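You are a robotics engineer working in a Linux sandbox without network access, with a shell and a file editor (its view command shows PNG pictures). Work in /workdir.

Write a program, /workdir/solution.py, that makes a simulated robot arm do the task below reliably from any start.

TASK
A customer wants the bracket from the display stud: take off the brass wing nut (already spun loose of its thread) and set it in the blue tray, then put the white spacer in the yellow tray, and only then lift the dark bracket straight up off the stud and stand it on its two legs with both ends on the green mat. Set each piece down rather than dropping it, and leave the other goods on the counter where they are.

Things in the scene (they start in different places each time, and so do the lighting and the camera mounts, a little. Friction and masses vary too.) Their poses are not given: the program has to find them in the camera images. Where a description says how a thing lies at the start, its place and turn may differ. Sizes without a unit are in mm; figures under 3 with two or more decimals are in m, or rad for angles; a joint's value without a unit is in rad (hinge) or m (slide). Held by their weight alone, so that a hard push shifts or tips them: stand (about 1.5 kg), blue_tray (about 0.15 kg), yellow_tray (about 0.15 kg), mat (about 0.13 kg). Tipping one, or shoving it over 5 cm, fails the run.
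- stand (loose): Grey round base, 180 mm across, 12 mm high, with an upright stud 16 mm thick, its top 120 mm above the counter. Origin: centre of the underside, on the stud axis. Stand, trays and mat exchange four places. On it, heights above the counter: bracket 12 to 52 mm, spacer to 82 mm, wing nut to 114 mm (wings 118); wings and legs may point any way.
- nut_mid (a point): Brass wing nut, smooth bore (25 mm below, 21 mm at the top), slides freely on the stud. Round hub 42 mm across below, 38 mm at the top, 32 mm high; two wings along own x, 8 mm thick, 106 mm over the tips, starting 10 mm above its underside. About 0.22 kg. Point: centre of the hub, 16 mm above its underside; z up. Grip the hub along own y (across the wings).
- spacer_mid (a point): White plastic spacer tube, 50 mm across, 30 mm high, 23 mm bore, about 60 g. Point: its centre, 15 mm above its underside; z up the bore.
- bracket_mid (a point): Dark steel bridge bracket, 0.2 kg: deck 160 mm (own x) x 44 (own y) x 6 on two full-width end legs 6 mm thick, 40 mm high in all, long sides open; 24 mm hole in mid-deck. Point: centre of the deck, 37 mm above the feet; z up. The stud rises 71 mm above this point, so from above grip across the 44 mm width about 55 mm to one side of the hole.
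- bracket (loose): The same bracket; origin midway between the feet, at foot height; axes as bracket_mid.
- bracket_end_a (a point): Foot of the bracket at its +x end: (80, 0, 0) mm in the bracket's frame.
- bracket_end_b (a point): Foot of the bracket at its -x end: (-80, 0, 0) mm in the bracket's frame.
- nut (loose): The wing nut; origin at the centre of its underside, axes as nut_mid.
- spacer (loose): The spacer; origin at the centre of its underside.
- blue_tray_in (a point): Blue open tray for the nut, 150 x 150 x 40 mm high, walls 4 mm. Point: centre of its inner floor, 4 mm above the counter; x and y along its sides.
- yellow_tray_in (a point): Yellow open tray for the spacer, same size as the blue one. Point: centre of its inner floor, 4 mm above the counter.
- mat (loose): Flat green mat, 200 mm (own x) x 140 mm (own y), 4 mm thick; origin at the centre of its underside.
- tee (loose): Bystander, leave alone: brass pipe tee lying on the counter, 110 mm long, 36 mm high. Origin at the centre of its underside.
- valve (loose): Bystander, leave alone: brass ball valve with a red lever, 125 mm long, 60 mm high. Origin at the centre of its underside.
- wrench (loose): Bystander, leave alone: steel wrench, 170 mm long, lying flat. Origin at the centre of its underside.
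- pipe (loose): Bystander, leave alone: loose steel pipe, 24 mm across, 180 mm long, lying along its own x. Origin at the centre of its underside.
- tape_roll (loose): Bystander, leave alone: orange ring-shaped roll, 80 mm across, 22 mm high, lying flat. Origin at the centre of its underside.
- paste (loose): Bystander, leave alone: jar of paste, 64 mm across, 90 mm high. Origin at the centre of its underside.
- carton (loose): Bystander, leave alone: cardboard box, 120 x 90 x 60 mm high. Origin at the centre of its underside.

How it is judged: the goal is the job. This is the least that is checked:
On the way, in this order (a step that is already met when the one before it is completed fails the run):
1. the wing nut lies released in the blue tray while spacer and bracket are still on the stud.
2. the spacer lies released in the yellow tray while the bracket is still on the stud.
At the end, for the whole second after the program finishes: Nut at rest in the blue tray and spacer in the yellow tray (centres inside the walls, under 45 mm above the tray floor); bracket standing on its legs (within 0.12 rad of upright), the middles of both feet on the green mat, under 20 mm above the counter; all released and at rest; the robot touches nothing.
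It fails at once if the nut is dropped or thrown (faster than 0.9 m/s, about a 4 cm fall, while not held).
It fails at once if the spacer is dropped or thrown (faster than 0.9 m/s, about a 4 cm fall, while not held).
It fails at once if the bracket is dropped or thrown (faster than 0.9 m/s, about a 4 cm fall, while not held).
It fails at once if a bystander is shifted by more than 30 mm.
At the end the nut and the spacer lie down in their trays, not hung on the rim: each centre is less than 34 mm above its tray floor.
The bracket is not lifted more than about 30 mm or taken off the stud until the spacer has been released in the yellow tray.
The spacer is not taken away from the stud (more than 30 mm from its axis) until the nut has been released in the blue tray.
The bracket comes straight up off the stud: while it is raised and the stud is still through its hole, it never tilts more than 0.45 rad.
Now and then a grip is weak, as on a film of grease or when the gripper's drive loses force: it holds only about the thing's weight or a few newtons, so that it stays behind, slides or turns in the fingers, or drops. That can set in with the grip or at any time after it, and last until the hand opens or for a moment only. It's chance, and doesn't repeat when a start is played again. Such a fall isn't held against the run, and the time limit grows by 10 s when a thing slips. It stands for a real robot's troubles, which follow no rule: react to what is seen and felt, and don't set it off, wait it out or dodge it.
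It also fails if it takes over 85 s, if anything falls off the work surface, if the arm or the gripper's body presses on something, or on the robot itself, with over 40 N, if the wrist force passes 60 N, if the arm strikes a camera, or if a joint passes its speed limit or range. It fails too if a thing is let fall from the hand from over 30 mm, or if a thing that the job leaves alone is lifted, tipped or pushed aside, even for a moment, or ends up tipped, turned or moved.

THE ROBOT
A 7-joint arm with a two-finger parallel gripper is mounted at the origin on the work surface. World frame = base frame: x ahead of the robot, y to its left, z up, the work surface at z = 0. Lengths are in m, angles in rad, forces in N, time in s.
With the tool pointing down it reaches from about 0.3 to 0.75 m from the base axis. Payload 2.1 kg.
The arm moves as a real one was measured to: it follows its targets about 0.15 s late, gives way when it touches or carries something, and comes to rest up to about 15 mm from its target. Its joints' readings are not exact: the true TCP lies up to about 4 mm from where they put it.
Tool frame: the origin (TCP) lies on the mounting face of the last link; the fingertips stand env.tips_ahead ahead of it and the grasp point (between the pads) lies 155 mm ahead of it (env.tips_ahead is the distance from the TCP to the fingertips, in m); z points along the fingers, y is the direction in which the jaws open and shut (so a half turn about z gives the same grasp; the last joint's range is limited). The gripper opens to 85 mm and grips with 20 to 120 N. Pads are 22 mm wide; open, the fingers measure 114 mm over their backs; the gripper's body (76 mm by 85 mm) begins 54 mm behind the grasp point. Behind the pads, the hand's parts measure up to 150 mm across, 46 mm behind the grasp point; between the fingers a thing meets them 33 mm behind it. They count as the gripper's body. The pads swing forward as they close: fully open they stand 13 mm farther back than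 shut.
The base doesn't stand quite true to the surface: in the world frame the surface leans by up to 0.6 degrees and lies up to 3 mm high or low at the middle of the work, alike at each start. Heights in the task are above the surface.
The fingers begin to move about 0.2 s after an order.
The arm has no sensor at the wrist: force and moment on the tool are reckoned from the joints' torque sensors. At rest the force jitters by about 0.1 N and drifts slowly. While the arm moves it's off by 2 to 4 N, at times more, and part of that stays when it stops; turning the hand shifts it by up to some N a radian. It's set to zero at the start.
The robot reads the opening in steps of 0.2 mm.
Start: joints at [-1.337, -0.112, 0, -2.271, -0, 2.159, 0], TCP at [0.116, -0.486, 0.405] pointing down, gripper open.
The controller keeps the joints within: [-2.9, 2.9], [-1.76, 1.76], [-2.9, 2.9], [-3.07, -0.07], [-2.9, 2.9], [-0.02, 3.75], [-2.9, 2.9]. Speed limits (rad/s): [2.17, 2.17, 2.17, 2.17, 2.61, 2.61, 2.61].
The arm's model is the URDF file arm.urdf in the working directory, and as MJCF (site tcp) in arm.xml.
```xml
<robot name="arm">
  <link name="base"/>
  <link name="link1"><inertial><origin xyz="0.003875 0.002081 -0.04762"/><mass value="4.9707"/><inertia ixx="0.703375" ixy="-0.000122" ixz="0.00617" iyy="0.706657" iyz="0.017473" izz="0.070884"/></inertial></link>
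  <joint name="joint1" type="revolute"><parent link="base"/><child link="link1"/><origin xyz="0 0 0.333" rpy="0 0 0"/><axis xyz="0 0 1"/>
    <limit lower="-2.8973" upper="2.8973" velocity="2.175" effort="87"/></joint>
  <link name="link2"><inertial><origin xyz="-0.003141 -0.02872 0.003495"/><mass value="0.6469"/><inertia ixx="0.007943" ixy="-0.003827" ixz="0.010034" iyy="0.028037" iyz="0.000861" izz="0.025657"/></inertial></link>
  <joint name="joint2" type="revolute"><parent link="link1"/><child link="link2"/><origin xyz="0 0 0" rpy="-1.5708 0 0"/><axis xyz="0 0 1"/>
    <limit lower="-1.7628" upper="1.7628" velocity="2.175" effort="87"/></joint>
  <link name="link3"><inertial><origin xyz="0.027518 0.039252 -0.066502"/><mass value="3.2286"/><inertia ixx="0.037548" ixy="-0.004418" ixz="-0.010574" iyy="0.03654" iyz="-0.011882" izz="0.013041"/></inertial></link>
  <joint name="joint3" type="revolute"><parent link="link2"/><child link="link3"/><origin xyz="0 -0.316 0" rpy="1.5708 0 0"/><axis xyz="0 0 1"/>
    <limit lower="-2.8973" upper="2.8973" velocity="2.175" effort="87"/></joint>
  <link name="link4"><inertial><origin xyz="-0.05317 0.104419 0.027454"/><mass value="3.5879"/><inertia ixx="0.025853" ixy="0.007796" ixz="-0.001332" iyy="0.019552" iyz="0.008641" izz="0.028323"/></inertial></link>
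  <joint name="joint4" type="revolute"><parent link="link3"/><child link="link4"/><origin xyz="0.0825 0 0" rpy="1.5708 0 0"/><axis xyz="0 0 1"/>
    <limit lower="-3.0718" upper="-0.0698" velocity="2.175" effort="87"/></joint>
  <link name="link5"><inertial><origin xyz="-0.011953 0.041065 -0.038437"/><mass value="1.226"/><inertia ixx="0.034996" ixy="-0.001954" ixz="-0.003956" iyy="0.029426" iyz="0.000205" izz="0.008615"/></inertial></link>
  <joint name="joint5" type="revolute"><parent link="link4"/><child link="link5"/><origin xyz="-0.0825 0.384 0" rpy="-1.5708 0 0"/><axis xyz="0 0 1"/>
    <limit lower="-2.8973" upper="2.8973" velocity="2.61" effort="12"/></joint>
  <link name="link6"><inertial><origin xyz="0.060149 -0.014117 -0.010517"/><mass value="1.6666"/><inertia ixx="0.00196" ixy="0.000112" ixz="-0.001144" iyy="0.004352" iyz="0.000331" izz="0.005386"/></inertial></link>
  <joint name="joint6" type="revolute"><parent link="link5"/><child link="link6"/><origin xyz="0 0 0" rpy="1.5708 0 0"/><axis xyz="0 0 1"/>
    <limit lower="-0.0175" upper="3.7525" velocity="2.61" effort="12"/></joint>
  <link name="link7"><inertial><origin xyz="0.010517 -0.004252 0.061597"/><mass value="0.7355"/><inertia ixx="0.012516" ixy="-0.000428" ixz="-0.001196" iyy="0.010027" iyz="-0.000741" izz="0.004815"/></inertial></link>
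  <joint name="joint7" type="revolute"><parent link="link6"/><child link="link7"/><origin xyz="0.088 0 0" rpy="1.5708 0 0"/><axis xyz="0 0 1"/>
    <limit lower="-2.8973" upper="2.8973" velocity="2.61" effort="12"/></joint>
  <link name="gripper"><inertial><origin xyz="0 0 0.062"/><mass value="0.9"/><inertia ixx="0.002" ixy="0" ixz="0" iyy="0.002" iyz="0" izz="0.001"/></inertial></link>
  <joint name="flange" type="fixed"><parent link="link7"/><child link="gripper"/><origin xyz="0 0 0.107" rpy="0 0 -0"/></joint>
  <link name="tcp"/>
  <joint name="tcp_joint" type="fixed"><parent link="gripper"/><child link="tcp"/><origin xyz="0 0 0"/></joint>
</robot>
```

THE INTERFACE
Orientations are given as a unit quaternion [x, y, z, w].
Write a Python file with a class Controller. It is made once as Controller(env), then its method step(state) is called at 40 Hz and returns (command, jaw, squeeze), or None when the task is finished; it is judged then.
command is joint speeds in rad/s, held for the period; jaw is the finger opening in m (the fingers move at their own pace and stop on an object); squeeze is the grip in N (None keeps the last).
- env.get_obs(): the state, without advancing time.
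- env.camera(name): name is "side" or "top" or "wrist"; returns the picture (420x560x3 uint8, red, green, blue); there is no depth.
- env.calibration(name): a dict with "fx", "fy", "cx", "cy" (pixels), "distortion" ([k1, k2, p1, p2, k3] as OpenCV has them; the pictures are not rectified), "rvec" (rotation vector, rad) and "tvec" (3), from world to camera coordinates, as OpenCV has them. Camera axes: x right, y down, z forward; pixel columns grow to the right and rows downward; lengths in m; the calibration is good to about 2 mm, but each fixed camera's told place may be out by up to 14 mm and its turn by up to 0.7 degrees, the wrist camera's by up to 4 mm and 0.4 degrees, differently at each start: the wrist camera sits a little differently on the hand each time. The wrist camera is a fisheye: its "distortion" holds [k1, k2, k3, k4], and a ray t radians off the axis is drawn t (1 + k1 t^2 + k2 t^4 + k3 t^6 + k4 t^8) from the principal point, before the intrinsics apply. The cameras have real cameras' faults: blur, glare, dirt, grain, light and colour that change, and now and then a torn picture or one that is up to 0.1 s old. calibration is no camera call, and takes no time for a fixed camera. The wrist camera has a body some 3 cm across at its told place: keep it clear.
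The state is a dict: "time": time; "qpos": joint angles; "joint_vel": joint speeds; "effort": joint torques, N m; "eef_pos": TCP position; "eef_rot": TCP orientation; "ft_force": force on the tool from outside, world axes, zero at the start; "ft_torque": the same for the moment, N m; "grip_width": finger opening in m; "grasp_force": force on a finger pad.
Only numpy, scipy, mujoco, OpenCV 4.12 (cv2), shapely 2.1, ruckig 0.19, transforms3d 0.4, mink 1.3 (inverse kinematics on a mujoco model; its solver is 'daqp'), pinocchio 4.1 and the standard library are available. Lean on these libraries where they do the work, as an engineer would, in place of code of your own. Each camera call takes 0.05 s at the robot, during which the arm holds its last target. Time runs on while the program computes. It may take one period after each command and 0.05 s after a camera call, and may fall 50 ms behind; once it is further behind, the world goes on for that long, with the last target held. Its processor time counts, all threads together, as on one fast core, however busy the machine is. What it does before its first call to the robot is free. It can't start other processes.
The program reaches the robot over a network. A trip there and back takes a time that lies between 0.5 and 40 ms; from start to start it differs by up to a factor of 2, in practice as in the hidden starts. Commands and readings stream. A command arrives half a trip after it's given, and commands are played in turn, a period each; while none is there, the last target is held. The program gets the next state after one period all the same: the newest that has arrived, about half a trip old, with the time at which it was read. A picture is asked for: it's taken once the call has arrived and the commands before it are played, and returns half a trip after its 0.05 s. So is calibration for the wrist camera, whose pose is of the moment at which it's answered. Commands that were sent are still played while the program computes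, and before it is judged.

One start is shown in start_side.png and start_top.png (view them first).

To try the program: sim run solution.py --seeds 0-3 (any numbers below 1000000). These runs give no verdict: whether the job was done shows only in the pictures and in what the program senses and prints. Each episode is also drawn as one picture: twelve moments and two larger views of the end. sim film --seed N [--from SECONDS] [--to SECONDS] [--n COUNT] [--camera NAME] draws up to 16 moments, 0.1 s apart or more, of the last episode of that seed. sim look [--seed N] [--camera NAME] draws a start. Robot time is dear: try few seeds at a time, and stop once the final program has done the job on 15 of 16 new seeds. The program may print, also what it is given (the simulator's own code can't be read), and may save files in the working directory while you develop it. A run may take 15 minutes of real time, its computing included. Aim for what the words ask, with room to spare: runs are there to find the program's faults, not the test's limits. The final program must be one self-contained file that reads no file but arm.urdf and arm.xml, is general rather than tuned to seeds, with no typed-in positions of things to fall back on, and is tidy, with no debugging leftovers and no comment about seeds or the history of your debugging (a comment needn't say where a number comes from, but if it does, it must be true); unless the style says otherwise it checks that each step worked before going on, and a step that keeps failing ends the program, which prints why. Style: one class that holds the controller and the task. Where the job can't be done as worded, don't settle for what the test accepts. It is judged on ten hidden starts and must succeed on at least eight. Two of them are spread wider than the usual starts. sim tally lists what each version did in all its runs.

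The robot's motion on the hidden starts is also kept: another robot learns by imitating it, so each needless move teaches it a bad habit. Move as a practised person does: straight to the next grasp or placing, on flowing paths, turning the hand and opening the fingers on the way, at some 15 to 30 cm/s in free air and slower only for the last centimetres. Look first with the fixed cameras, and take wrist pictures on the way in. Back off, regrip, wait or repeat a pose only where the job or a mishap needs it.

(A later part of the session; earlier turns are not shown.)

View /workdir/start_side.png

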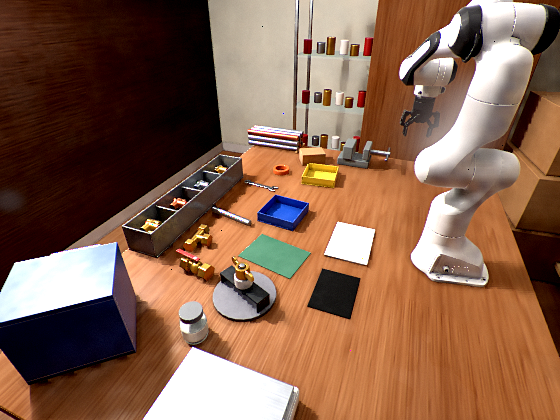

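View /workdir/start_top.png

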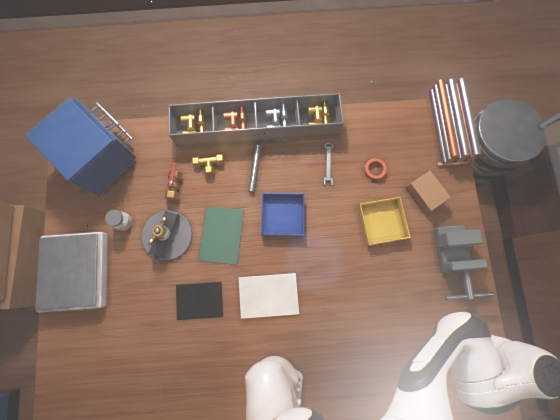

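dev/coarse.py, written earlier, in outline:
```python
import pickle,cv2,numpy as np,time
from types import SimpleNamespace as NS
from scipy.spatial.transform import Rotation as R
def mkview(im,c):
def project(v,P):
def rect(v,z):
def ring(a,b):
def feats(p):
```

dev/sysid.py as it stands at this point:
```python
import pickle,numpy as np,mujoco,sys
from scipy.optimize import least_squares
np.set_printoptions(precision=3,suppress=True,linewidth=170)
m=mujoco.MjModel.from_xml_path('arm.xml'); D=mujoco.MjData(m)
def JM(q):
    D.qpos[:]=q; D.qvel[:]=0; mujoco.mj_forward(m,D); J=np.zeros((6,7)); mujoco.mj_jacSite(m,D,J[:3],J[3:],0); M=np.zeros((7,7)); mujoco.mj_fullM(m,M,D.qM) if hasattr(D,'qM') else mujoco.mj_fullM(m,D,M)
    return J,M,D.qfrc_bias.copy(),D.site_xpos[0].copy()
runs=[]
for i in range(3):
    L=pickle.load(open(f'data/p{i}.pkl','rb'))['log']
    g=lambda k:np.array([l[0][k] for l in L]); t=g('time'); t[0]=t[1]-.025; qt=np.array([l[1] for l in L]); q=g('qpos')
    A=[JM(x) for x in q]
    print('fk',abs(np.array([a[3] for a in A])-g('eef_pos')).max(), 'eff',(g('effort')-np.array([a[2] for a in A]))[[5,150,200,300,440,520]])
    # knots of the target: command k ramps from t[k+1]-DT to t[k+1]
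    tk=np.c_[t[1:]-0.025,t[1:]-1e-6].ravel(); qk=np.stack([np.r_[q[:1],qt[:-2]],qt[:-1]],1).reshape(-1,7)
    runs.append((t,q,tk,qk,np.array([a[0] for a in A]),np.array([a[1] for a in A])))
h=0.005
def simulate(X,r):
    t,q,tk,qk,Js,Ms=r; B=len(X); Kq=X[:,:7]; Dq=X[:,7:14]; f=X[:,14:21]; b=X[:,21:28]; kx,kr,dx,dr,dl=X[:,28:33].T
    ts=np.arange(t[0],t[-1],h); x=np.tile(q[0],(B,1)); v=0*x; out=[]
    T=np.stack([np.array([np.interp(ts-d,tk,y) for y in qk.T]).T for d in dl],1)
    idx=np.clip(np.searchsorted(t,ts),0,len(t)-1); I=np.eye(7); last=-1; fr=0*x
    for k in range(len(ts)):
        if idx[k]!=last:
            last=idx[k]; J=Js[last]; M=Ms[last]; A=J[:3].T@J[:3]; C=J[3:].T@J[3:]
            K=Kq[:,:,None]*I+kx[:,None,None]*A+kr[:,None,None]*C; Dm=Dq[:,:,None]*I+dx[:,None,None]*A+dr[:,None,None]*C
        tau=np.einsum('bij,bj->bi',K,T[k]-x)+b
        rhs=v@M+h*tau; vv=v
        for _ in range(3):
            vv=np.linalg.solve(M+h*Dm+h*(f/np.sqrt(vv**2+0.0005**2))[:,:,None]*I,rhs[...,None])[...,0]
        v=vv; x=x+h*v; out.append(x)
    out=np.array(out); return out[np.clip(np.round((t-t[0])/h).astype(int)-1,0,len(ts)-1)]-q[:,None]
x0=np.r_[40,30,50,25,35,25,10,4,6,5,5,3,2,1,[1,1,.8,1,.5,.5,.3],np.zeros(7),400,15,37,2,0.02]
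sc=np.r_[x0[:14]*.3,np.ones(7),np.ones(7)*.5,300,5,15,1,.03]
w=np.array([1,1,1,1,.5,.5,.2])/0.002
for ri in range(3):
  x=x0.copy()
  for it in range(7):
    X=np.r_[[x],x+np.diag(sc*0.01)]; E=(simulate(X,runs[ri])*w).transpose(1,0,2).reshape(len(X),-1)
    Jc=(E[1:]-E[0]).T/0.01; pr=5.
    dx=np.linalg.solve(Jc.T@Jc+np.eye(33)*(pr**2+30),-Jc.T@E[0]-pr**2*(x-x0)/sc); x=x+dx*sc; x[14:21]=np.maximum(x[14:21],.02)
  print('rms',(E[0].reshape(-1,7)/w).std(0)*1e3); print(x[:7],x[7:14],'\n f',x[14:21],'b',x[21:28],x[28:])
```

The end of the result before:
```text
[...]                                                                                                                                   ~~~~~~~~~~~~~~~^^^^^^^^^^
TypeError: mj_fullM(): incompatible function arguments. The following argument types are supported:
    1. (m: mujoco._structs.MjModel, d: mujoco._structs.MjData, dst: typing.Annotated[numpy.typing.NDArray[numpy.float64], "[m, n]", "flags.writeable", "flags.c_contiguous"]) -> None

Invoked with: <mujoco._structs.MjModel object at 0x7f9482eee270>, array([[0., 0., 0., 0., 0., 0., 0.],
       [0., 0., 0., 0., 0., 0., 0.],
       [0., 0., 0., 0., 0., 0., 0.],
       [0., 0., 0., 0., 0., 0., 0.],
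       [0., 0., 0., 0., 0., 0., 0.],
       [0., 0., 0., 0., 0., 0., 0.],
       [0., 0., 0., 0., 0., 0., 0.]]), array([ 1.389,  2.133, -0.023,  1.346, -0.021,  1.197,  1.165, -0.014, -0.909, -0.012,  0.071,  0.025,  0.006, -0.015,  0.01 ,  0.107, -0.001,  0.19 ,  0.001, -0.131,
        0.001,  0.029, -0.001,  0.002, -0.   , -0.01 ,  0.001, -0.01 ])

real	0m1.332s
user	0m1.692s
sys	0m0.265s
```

```bash
cd /workdir; sed -i "s/mujoco.mj_fullM(m,M,D.qM) if hasattr(D,'qM') else //" dev/sysid.py; time python dev/sysid.py
```

```text
fk 2.781965834641742e-06 eff [[-0.105 -0.398 -0.03   0.076 -0.032  0.013 -0.016]
 [ 1.869 -1.417  0.567  5.468  0.53   1.524 -0.094]
 [ 2.396 -3.574  1.082  4.945  0.56   3.445 -0.098]
 [ 6.405 -4.406  5.166  4.801  1.772  0.922  0.171]
 [ 0.831 -2.068 -0.326  4.525  0.689  3.458  0.885]
 [-0.738 -5.634 -2.039  7.008  0.484  1.889  1.006]]
fk 2.7819656776978396e-06 eff [[-0.079 -0.407 -0.078  0.157 -0.03   0.061 -0.08 ]
 [-2.791  0.117 -4.328  1.663 -0.17  -0.021  0.239]
 [-2.43  -0.412 -3.925 -0.514  0.082  0.478  0.16 ]
 [-3.915 -1.945 -5.174  2.545 -0.083 -0.468  0.219]
 [-1.825  0.324 -0.795 -0.118  0.313  0.812  0.652]
 [-3.064 -4.227 -1.953  2.425  0.332 -0.703  0.735]]
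fk 2.7819670319895184e-06 eff [[-0.135 -0.428 -0.091  0.145 -0.007  0.067 -0.104]
 [ 0.763  0.376 -0.647  0.82   0.026 -1.234 -0.06 ]
 [ 0.47  -1.354 -0.924  0.32  -0.054  0.674 -0.135]
 [ 0.894 -2.396 -0.525  2.408 -0.155 -0.584 -0.452]
 [ 0.242  0.99  -1.058 -0.445  0.242  0.721  0.526]
 [ 0.112 -4.334 -1.267  2.168  0.073 -0.95   0.465]]
rms [0.75  0.829 0.773 0.933 0.254 0.768 1.425]
[33.389 31.076 46.873 18.631 35.009 21.991  9.838] [4.487 5.693 5.149 3.492 3.    1.761 0.957] 
 f [0.157 1.314 0.74  0.902 0.695 0.81  0.504] b [-0.336  0.807  0.262 -0.403 -0.059  0.151 -0.073] [729.873  14.543  40.337   2.021   0.074]
rms [0.449 1.115 0.476 1.108 0.235 0.768 1.403]
[35.656 34.901 42.348 20.078 35.01  23.819  9.773] [4.664 7.284 5.121 4.192 3.    1.831 0.975] 
 f [0.906 1.197 0.887 0.945 0.677 0.878 0.519] b [-0.106  0.626 -0.116 -0.26  -0.085  0.198 -0.07 ] [681.557  15.24   36.296   2.135   0.072]
rms [0.828 0.65  0.808 0.679 0.18  0.888 1.514]
[30.395 33.697 47.812 20.049 35.009 22.623  9.371] [4.505 6.899 5.092 4.039 3.    1.791 1.005] 
 f [0.448 1.267 0.767 0.94  0.607 0.829 0.466] b [-0.3    0.732  0.045 -0.337 -0.078  0.163 -0.078] [670.237  13.944  37.56    2.011   0.068]

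real	0m26.315s
user	0m32.924s
sys	0m0.231s
```

```bash
cd /workdir; cat > dev/f1.py <<'E'
import pickle,cv2,numpy as np,sys
sys.path.insert(0,'dev'); from coarse import *
ims=[]
for i in (0,3,4,8,10,13):
    d=pickle.load(open(f'data/s{i}.pkl','rb')); v=mkview(d['wrist'][0],d['cwrist'])
    Rt=R.from_quat(d['st']['eef_rot']).as_matrix(); p=d['st']['eef_pos']
    S=6; im=cv2.resize(v.rgb[235:315,165:375],None,fx=S*.75,fy=S*.75,interpolation=cv2.INTER_CUBIC); im=(255*(im/255.)**.6).astype(np.uint8)
    for s in (-1,1):
        for y in (.0427,.050):
            P=np.array([[-.011,s*y,.123],[-.011,s*y,.1604],[.011,s*y,.1604],[.011,s*y,.123]])
            u=(project(v,P@Rt.T+p)-[165,235]+.5)*S*.75
            cv2.polylines(im,[u.astype(np.int32)],False,(0,255,0),1)
    ims.append(im)
cv2.imwrite('pics/a.png',np.vstack([np.hstack(ims[k:k+2]) for k in (0,2,4)])[...,::-1])
E
python dev/f1.py
```

View /workdir/pics/a.png

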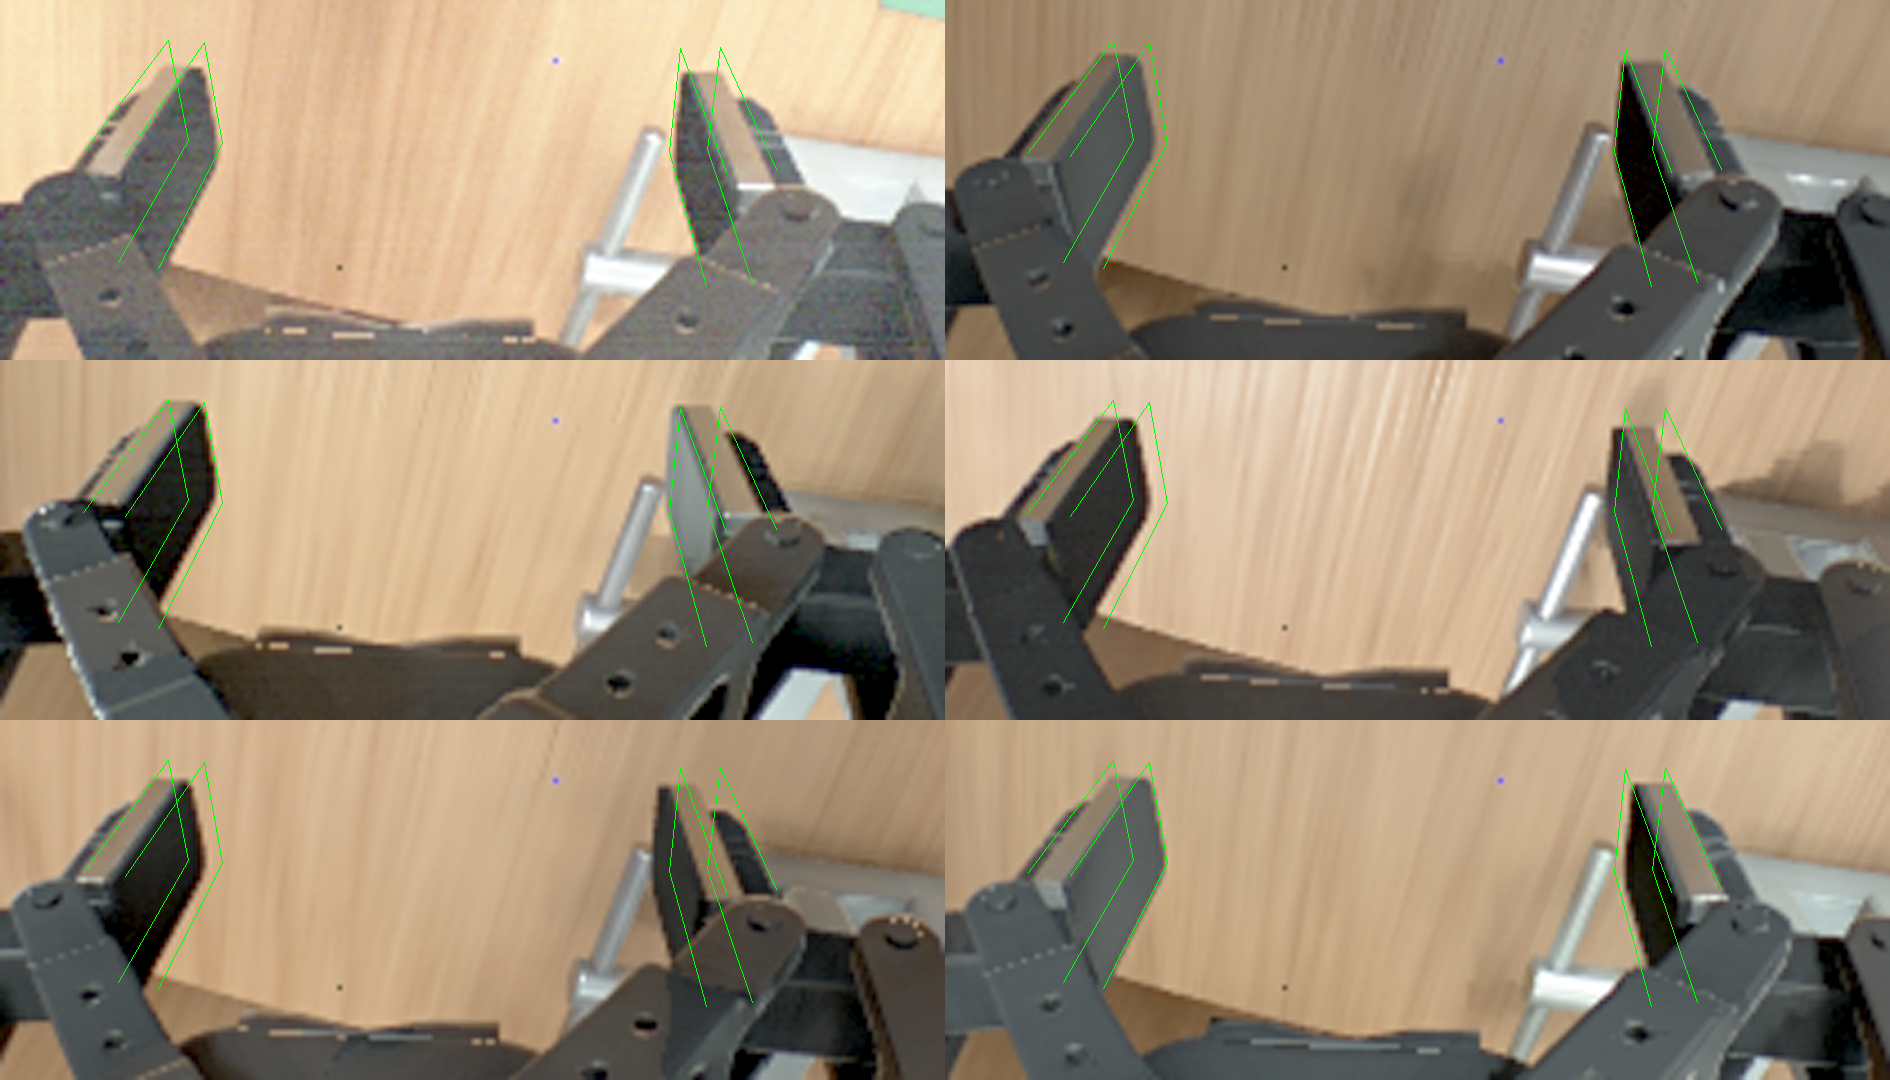

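```bash
cd /workdir; cat > dev/head.py <<'E'
"""Take a wing nut, a spacer and a bracket off a stud and set each down in its place.

The fixed cameras give the layout.  Wrist pictures taken on the way in refine it: the outlines
of simple solid models are fitted to the edges in the picture.  The task is a generator that
yields one command per period.

A pose is the array (x, y, z, yaw, pitch).  For the hand it is that of the grasp point, and
pitch is a turn about the direction in which the jaws open.
"""
from collections import deque
from pathlib import Path
from types import SimpleNamespace

import cv2
import mink
import mujoco
import numpy as np
import ruckig
from scipy.spatial.transform import Rotation

DT = 0.025

# The hand, measured from the TCP along the fingers.
GRASP_AHEAD = 0.155
JAW_OPEN = 0.085
PAD_SWING = 0.013
DOWN = np.diag([1.0, -1.0, -1.0])

# The things, heights above the counter.
STUD_TOP = 0.120
FLOOR = 0.004
RIM = 0.040
GRIP_OFFSET = 0.058         # from the bracket's hole to where it is gripped

# The arm as a spring with dry friction, fitted to its recorded free motion.
JOINT_SPRING = np.array([35.0, 32.0, 47.0, 21.0, 35.0, 23.0, 10.0])
JOINT_DAMPER = np.array([4.5, 6.5, 5.1, 4.0, 3.0, 1.8, 1.0])
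TOOL_SPRING = np.array([700.0] * 3 + [15.0] * 3)
TOOL_DAMPER = np.array([38.0] * 3 + [2.0] * 3)
FRICTION = np.array([0.5, 1.25, 0.8, 0.92, 0.6, 0.83, 0.5])
TORQUE_BIAS = np.array([-0.2, 0.7, 0.0, -0.33, -0.07, 0.17, -0.07])
DELAY = 0.095
JOINT_SPEED = 0.85 * np.array([2.17] * 4 + [2.61] * 3)


def wrap(angle, period=2 * np.pi):
    return (angle + period / 2) % period - period / 2


def turn(pose):
    """The rotation matrix of a pose."""
    return Rotation.from_euler("ZY", pose[3:5]).as_matrix()


def place(points, pose):
    """Points of a thing at a pose, in the world."""
    return points @ turn(pose).T + pose[:3]


def box(xs, ys, zs):
    return np.array([(x, y, z) for x in xs for y in ys for z in zs])


def cone(radii, heights, sides=28):
    a = np.linspace(0, 2 * np.pi, sides, endpoint=False)
    return np.vstack([np.c_[r * np.cos(a), r * np.sin(a), np.full(sides, z)]
                      for r, z in zip(radii, heights)])


def moved(model, shift, rotation=np.eye(3)):
    return [(colour, points @ rotation.T + shift) for colour, points in model]


# A model is a list of convex parts (colour, corners); seen from above, later ones hide earlier ones.
WING = cone((0.013, 0.013), (-0.004, 0.004), 12)[:, [0, 2, 1]] + (0.040, 0, 0.023)
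NUT = [("brass", box((-0.035, 0.035), (-0.004, 0.004), (0.010, 0.024))),
       ("brass", WING), ("brass", WING * (-1, 1, 1)), ("brass", cone((0.021, 0.019), (0, 0.032)))]
SPACER = [("white", cone((0.025, 0.025), (0, 0.030)))]
BRACKET = [("steel", box(xs, (-0.022, 0.022), zs)) for xs, zs in (
    ((-0.080, -0.074), (0, 0.040)), ((0.074, 0.080), (0, 0.040)), ((-0.080, 0.080), (0.034, 0.040)))]
BASE = [("grey", cone((0.090, 0.090), (0, 0.012), 48))]
TRAY = box((-0.075, 0.075), (-0.075, 0.075), (0, RIM))
PLACES = {"blue": [("blue", TRAY)], "yellow": [("yellow", TRAY)],
          "green": [("green", box((-0.100, 0.100), (-0.070, 0.070), (0, FLOOR)))]}


def stud(above):
    """The part of the stud that stands above a height.  It hides things but is not fitted."""
    return [(None, cone((0.008, 0.008), (above, STUD_TOP), 10))]


# The stand with each piece on top; its yaw is that of the wings or else of the bracket.
STACKS = {
    "nut": BASE + moved(SPACER, (0, 0, 0.052)) + moved(NUT, (0, 0, 0.082)),
    "spacer": BASE + moved(BRACKET, (0, 0, 0.012)) + moved(SPACER, (0, 0, 0.052)) + stud(0.082),
    "bracket": BASE + moved(BRACKET, (0, 0, 0.012)) + stud(0.052),
}


def tint(colour, rgb):
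    """How much pixels have of a colour, made to depend little on the strength of the light."""
    top = np.maximum(np.maximum(rgb[..., 0], rgb[..., 1]), rgb[..., 2]) + 12.0
    r, g, b = (rgb[..., i] / top for i in range(3))
    if colour == "blue":
        return b - r
    if colour == "green":
        return g - r
    if colour == "grey":
        return b - r
    if colour in ("yellow", "brass"):
        return np.minimum(r, g) - b - np.abs(r - g)
    light = 0.5 * np.log(top * (r + g + b) + 30.0)
    return light + b - r if colour == "white" else -light


E
cat > dev/vis.py <<'E'
    # ------------------------------------------------------------------ pictures

    @staticmethod
    def _view(picture, calibration):
        c = calibration
        rotation = Rotation.from_rotvec(np.array(c["rvec"], float)).as_matrix()
        return SimpleNamespace(
            rgb=cv2.GaussianBlur(picture.astype(np.float32), (0, 0), 0.7),
            matrix=np.array([[c["fx"], 0, c["cx"]], [0, c["fy"], c["cy"]], [0, 0, 1.0]]),
            distortion=np.array(c["distortion"], float), rotation=rotation,
            eye=-rotation.T @ np.array(c["tvec"], float), hand=[], speed=0.0)

    @staticmethod
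    def _project(view, points):
        rays = (points.reshape(1, -1, 3) - view.eye) @ view.rotation.T
        rays[..., 2] = np.maximum(rays[..., 2], 1e-3)
        lens = cv2.fisheye if len(view.distortion) == 4 else cv2
        pixels = lens.projectPoints(rays, np.zeros(3), np.zeros(3), view.matrix, view.distortion)[0]
        return pixels.reshape(points.shape[:-1] + (2,))

    @staticmethod
    def _sample(view, pixels):
        return cv2.remap(view.rgb, pixels.astype(np.float32), None, cv2.INTER_LINEAR,
                         borderMode=cv2.BORDER_REPLICATE)

    def _plan_view(self, view, xs, ys, z):
        """The picture laid out on a level plane; rows follow xs and columns ys."""
        knots = [np.linspace(a[0], a[-1], 24) for a in (xs, ys)]
        grid = np.stack(np.meshgrid(*knots, [z], indexing="ij"), -1)[:, :, 0]
        index = np.meshgrid(*(np.linspace(0, 23, len(a), dtype=np.float32) for a in (ys, xs)))
        pixels = cv2.remap(self._project(view, grid).astype(np.float32), *index, cv2.INTER_LINEAR)
        return self._sample(view, pixels)

    def _find_layout(self, top, side):
        """Rough centres of trays, mat and stand by colour and size, or None if one is not seen."""
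        cell = 0.005
        xs, ys = np.arange(0.15, 0.85, cell), np.arange(-0.72, 0.72, cell)
        x, y = np.meshgrid(xs, ys, indexing="ij")
        free = (np.hypot(x, y) > 0.3) & (np.hypot(x, y) < 0.8) & (x > 0.25) & (x < 0.73) & (abs(y) < 0.6)
        radius = cell * np.hypot(*np.mgrid[-28:29, -28:29])

        def mean_in_ring(image, inner, outer):
            ring = ((radius >= inner) & (radius < outer)).astype(np.float32)
            return cv2.filter2D(image.astype(np.float32), -1, ring / ring.sum())

        def likeness(colour, plan):
            if colour == "grey":
                grey = tint(colour, plan)
                grey = np.clip(1 - grey / min(np.median(grey[free]), -0.02), 0.2, 0.8) / 0.6
                return mean_in_ring(grey, 0.03, 0.088) - mean_in_ring(grey, 0.095, 0.125)
            r, g, b = np.moveaxis(plan / (plan.max(-1, keepdims=True) + 12), -1, 0)
            hue = {"blue": b - np.maximum(r, g), "green": g - np.maximum(r, b),
                   "yellow": tint("yellow", plan)}[colour]
            hue = np.clip(hue / max(0.7 * np.percentile(hue[free], 98.8), 0.02), 0, 1)
            return mean_in_ring(hue, 0, 0.072) - mean_in_ring(hue, 0.105, 0.135)

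        plans = [self._plan_view(view, xs, ys, 0.012) for view in (top, side)]
        raised = self._plan_view(top, xs, ys, 0.1)
        brass = mean_in_ring((raised[..., 1] - raised[..., 2]) / (raised.max(-1) + 12), 0, 0.03)
        centres = {}
        for colour in ("blue", "yellow", "green", "grey"):
            score = likeness(colour, plans[0]) + 0.5 * likeness(colour, plans[1])
            if colour == "grey":
                # Unlike other grey things, the stand is dark in places and has brass in its middle.
                dark = tint("steel", plans[0])
                spread = mean_in_ring(dark ** 2, 0, 0.07) - mean_in_ring(dark, 0, 0.07) ** 2
                score += np.clip(4 * np.sqrt(np.abs(spread)), 0, 0.4)
                score += np.clip(4 * (brass - mean_in_ring(brass, 0.05, 0.07)), -0.4, 0.4)
            best = np.unravel_index(np.where(free, score, -9).argmax(), score.shape)
            if score[best] < 0.6:
                return None
            centres[colour] = np.array([x[best], y[best]])
            free &= np.hypot(x - x[best], y - y[best]) > 0.13
        return centres

    # ------------------------------------------------------------------ outline fitting

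    @staticmethod
    def _shadow(view, points):
        """Where lines of sight to points cross the level plane one metre below the camera."""
        return (points[:, :2] - view.eye[:2]) / np.maximum(view.eye[2] - points[:, 2:], 0.005)

    def _hull(self, view, points):
        flat = self._shadow(view, points)
        order = cv2.convexHull(flat.astype(np.float32), returnPoints=False).ravel()
        return order, flat[order]

    @staticmethod
    def _covered(flat, hull, margin):
        edge = np.roll(hull, -1, 0) - hull
        normal = edge[:, ::-1] * (1, -1) / (np.linalg.norm(edge, axis=1, keepdims=True) + 1e-12)
        return (flat @ normal.T - (normal * hull).sum(1)).max(1) < margin

    def _outline(self, view, model, pose, spacing=0.005):
        """Points on the visible outline of a model, in its own frame, with directions and colours."""
        rotation = turn(pose)
        hulls = [self._hull(view, points @ rotation.T + pose[:3]) for _, points in model]
        found = []
        for i, (colour, points) in enumerate(model):
            if colour is None:
                continue
            loop = points[np.r_[hulls[i][0], hulls[i][0][0]]]
            sides = np.diff(loop, axis=0)
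            ends = np.r_[0, np.cumsum(np.linalg.norm(sides, axis=1))]
            at = np.arange(spacing / 2, ends[-1], spacing)
            k = np.searchsorted(ends, at) - 1
            along = sides[k] / np.diff(ends)[k, None]
            spots = loop[k] + along * (at - ends[k])[:, None]
            flat = self._shadow(view, spots @ rotation.T + pose[:3])
            seen = np.ones(len(spots), bool)
            for j, (other, _) in enumerate(model):
                if j > i or (j < i and other == colour):
                    seen &= ~self._covered(flat, hulls[j][1], 0.002 if other == colour else 0.008)
            for hull in view.hand:
                seen &= ~self._covered(flat, hull, 0.015)
            found.append((spots[seen], along[seen], np.full(seen.sum(), colour)))
        return [np.concatenate(column) for column in zip(*found)]

    def _edges(self, view, pixels, normals, colours, reach):
        """The strength of each point's kind of edge, pixel by pixel along its outward normal."""
        steps = np.arange(-reach - 1, reach + 2)
        rgb = self._sample(view, pixels[:, None] + normals[:, None] * steps[:, None])
        strength = np.zeros((len(pixels), 2 * reach + 1))
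        for colour in np.unique(colours):
            mine = colours == colour
            amount = tint(colour, rgb[mine])
            fall = amount[:, :-2] - amount[:, 2:]
            if colour == "steel":  # glare can make steel lighter than what lies behind it
                grey = tint("grey", rgb[mine])
                fall = np.maximum(fall, -0.5 * fall) + np.maximum(grey[:, :-2] - grey[:, 2:], 0)
            strength[mine] = fall
        height, width = view.rgb.shape[:2]
        strength[((pixels < 4) | (pixels > (width - 5, height - 5))).any(1)] = 0
        return strength

    def _in_picture(self, view, spots, along, pose):
        pixels, ahead = self._project(view, place(np.stack([spots, spots + 1e-4 * along]), pose))
        tangent = ahead - pixels
        tangent /= np.linalg.norm(tangent, axis=1, keepdims=True) + 1e-12
        return pixels, tangent[:, ::-1] * (-1, 1)

    def _fit(self, view, model, pose, spread, reaches, outline=None):
        """Pull a model's outline onto the edges in a picture.

        spread is how far each element of the pose may be off, and reaches are the search ranges
        in pixels, one per round.  Returns the pose and the share of the outline that lies on edges.
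        """
        start, pose, spread = np.array(pose, float), np.array(pose, float), np.array(spread, float)
        free = np.flatnonzero(spread)
        share = 0.0
        for n, reach in enumerate(reaches):
            if n % 3 == 0:
                spots, along, colours = outline or self._outline(view, model, pose)
            if len(spots) < 12:
                return pose, 0.0
            pixels, normals = self._in_picture(view, spots, along, pose)
            strength = self._edges(view, pixels, normals, colours, reach)
            steps = np.arange(-reach, reach + 1)
            peak = (strength * np.exp(-0.5 * (steps / reach) ** 2))[:, 1:-1].argmax(1) + 1
            a, b, c = (strength[np.arange(len(peak)), peak + k] for k in (-1, 0, 1))
            miss = steps[peak] + np.clip(0.5 * (c - a) / np.maximum(2 * b - a - c, 1e-6), -1, 1)
            clear = np.clip((b - 0.02) / 0.08, 0, 1)
            nudged = np.stack([place(spots, pose + 1e-4 * np.eye(5)[i]) for i in free])
            slope = ((self._project(view, nudged) - pixels) * normals).sum(-1).T / 1e-4
            prior = np.diag(4.0 / spread[free] ** 2)
            step, scale = np.zeros(len(free)), max(0.7, 0.2 * reach)
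            for width in (3 * scale, 2 * scale, scale, scale):
                weight = clear / (1 + ((miss - slope @ step) / width) ** 2) ** 2
                step = np.linalg.solve((slope.T * weight) @ slope + prior,
                                       (slope.T * weight) @ miss + prior @ (start - pose)[free])
            pose[free] += step
            share = np.mean(clear * (np.abs(miss - slope @ step) < 1.2))
        return pose, share

    def _best_yaw(self, view, model, pose, period):
        """The yaw, within one period, at which a model's outline lies best on edges."""
        yaws = np.arange(0, period, 0.07)
        above = SimpleNamespace(eye=pose[:3] + (0, 0, 5.0), hand=[])
        spots, along, colours = self._outline(above, model, np.r_[pose[:3], 0, 0], 0.006)
        spins = Rotation.from_euler("z", yaws[:, None]).as_matrix()
        spots, along = (np.einsum("kij,nj->kni", spins, v).reshape(-1, 3) for v in (spots, along))
        pixels, normals = self._in_picture(view, spots, along, np.r_[pose[:3], 0, 0])
        strength = self._edges(view, pixels, normals, np.tile(colours, len(yaws)), 1).max(1)
        return yaws[np.clip(strength, -0.3, 0.3).reshape(len(yaws), -1).mean(1).argmax()]

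    def _finger_shift(self, view, hand, width):
        """How far the pads are seen from where they are, in the hand's frame, or None if unclear."""
        tip = GRASP_AHEAD - self._tips_ahead(width)
        spots, along = [], []
        for side in (-1, 1):
            y = side * width / 2
            lines = [((-0.006, y, tip), (0.007, y, tip)),
                     ((0.011, y, tip + 0.005), (0.011, y, tip + 0.026)),
                     ((-0.011, y + side * 0.005, tip + 0.002), (-0.011, y + side * 0.002, tip + 0.002))]
            for line, count in zip(np.array(lines), (12, 14, 6)):
                spots.append(np.linspace(*line, count))
                along.append(np.tile(side * (line[1] - line[0]), (count, 1)))
        outline = np.vstack(spots), np.vstack(along), np.full(64, "pad")
        pose, share = self._fit(view, None, hand, (0.008, 0.008, 0.008, 0, 0), (8, 6, 4, 3, 2), outline)
        return (pose - hand)[:3] @ turn(hand) if share > 0.6 else None

    def _tips_ahead(self, width):
        """From the TCP to the fingertips; the pads swing forward on an arc as they close."""
        return self.shut_tips - PAD_SWING * (width / JAW_OPEN) ** 2.6
E
cat > dev/tv.py <<'E'
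import pickle
exec(open('dev/head.py').read()+'class V:\n    shut_tips=0.1734\n'+open('dev/vis.py').read())
import time
cv2.setNumThreads(1); np.set_printoptions(precision=4,suppress=True,linewidth=160)
v=V()
def handpose(st):
    Rm=Rotation.from_quat(st['eef_rot']).as_matrix(); return np.r_[st['eef_pos']+Rm[:,2]*GRASP_AHEAD,Rotation.from_matrix(Rm@DOWN).as_euler('ZYX')[:2]]
def draw(view,model,pose,S=4,half=50,c=None,extra=()):
    if c is None: c=v._project(view,place(np.array([[0,0,.04]]),pose))[0]
    M=np.array([[S,0,S*(half-c[0])],[0,S,S*(half-c[1])]],float); im=cv2.warpAffine(view.rgb,M,(2*half*S,)*2,flags=cv2.INTER_CUBIC).clip(0,255).astype(np.uint8)
    for mo,po in [(model,pose)]+list(extra):
        sp,al,co=v._outline(view,mo,po)
        if len(sp):
          px,n=v._in_picture(view,sp,al,po)
          for p,nn in zip(px,n):
            u=p*S+M[:,2]; cv2.line(im,tuple(np.round(u).astype(int)),tuple(np.round(u+nn*3).astype(int)),(255,0,255),1)
    return im
if __name__=='__main__':
  ims=[];sh=[]
  for i in range(16):
    d=pickle.load(open(f'data/s{i}.pkl','rb')); t=time.time()
    top,side,w=[v._view(d[n][0],d['c'+n]) for n in ('top','side','wrist')]
    C=v._find_layout(top,side); t1=time.time()
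    s=[v._finger_shift(v._view(d['wrist'][k],d['cwrist']),handpose(d['st']),0.0853) for k in (0,1)]; sh.append(s[0])
    row=[];q=[]
    for n in PLACES:
        p=np.r_[C[n],0,0,0]; p[3]=v._best_yaw(top,PLACES[n],p,np.pi); p,sc=v._fit(top,PLACES[n],p,(.02,.02,0,.3,0),(5,4,3,2)); row.append(draw(top,PLACES[n],p,1,50)); q.append(sc)
    p=np.r_[C['grey'],0,0,0]; p,sc=v._fit(top,BASE,p,(.02,.02,0,0,0),(5,4,3,2)); q.append(sc)
    pn=p.copy(); pn[3]=v._best_yaw(top,moved(NUT,(0,0,.082)),p,np.pi); pb=p.copy(); pb[3]=v._best_yaw(top,moved(BRACKET,(0,0,.012)),p,np.pi)
    print(i,'%.2f %.2f'%(t1-t,time.time()-t1),C['grey'],np.round(q,2),s)
    ims.append(np.hstack([draw(top,STACKS['nut'],pn,5,30,extra=[(moved(BRACKET,(0,0,.012)),pb)]),np.vstack(row)]))
  sh=np.array([s for s in sh if s is not None]); print(sh.mean(0),sh.std(0))
  cv2.imwrite('pics/a.png',np.vstack([np.hstack(ims[k*4:k*4+4]) for k in range(4)])[...,::-1])
E
python dev/tv.py
```

View /workdir/pics/a.png

```text
0 0.28 0.14 [0.61  0.125] [0.79 0.96 0.99 0.89] [array([0.0013, 0.0003, 0.004 ]), array([0.0013, 0.0003, 0.0039])]
1 0.25 0.14 [ 0.53 -0.15] [1.   1.   0.99 1.  ] [array([ 0.001 , -0.0039,  0.003 ]), array([ 0.0009, -0.0039,  0.0031])]
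2 0.21 0.14 [ 0.555 -0.225] [1.   0.77 0.99 1.  ] [array([ 0.0026, -0.0005,  0.0015]), array([ 0.0026, -0.0006,  0.0015])]
3 0.21 0.14 [ 0.55  -0.105] [0.9 1.  1.  1. ] [array([-0.0011, -0.0007,  0.0046]), array([-0.0011, -0.0007,  0.0046])]
4 0.22 0.14 [ 0.595 -0.21 ] [0.74 0.92 0.83 0.93] [array([-0.0014, -0.0013, -0.0003]), array([-0.0014, -0.0013, -0.0003])]
5 0.22 0.14 [0.475 0.13 ] [1.   0.93 0.99 1.  ] [array([-0.0037,  0.    ,  0.001 ]), array([-0.0038,  0.    ,  0.001 ])]
6 0.21 0.14 [ 0.425 -0.42 ] [0.99 0.99 0.98 1.  ] [array([-0.0002, -0.0001,  0.0046]), array([-0.0002, -0.0001,  0.0046])]
7 0.21 0.13 [0.51 0.22] [0.85 1.   0.98 1.  ] [array([-0.0005, -0.002 ,  0.0032]), array([-0.0005, -0.002 ,  0.0032])]
8 0.21 0.12 [ 0.525 -0.11 ] [1.   0.78 0.99 1.  ] [array([ 0.0002, -0.0024,  0.0037]), array([ 0.0002, -0.0024,  0.0037])]
9 0.16 0.10 [0.565 0.33 ] [1.   1.   0.99 1.  ] [array([-0.0004,  0.0006,  0.003 ]), array([-0.0004,  0.0006,  0.003 ])]
10 0.18 0.12 [0.56 0.1 ] [0.99 1.   0.94 1.  ] [array([ 0.0013, -0.0036,  0.0013]), array([ 0.0013, -0.0036,  0.0013])]
11 0.14 0.13 [ 0.365 -0.45 ] [0.99 0.97 0.4  0.83] [array([0.0018, 0.    , 0.0023]), array([0.0018, 0.    , 0.0022])]
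12 0.21 0.13 [0.45  0.445] [0.93 1.   0.99 0.92] [array([-0.0032, -0.0012,  0.0044]), array([-0.0031, -0.0012,  0.0043])]
13 0.20 0.09 [ 0.465 -0.415] [1.   0.78 0.99 0.93] [array([-0.0006,  0.0012,  0.0044]), array([-0.0006,  0.0012,  0.0044])]
14 0.21 0.14 [0.48  0.165] [1.   1.   0.99 1.  ] [array([ 0.001 , -0.0001,  0.003 ]), array([ 0.0011, -0.0001,  0.003 ])]
15 0.22 0.15 [0.61  0.175] [0.99 1.   0.99 1.  ] [array([-0.0011, -0.0046,  0.0045]), array([-0.0011, -0.0046,  0.0045])]
[-0.0002 -0.0011  0.003 ] [0.0017 0.0017 0.0014]
```

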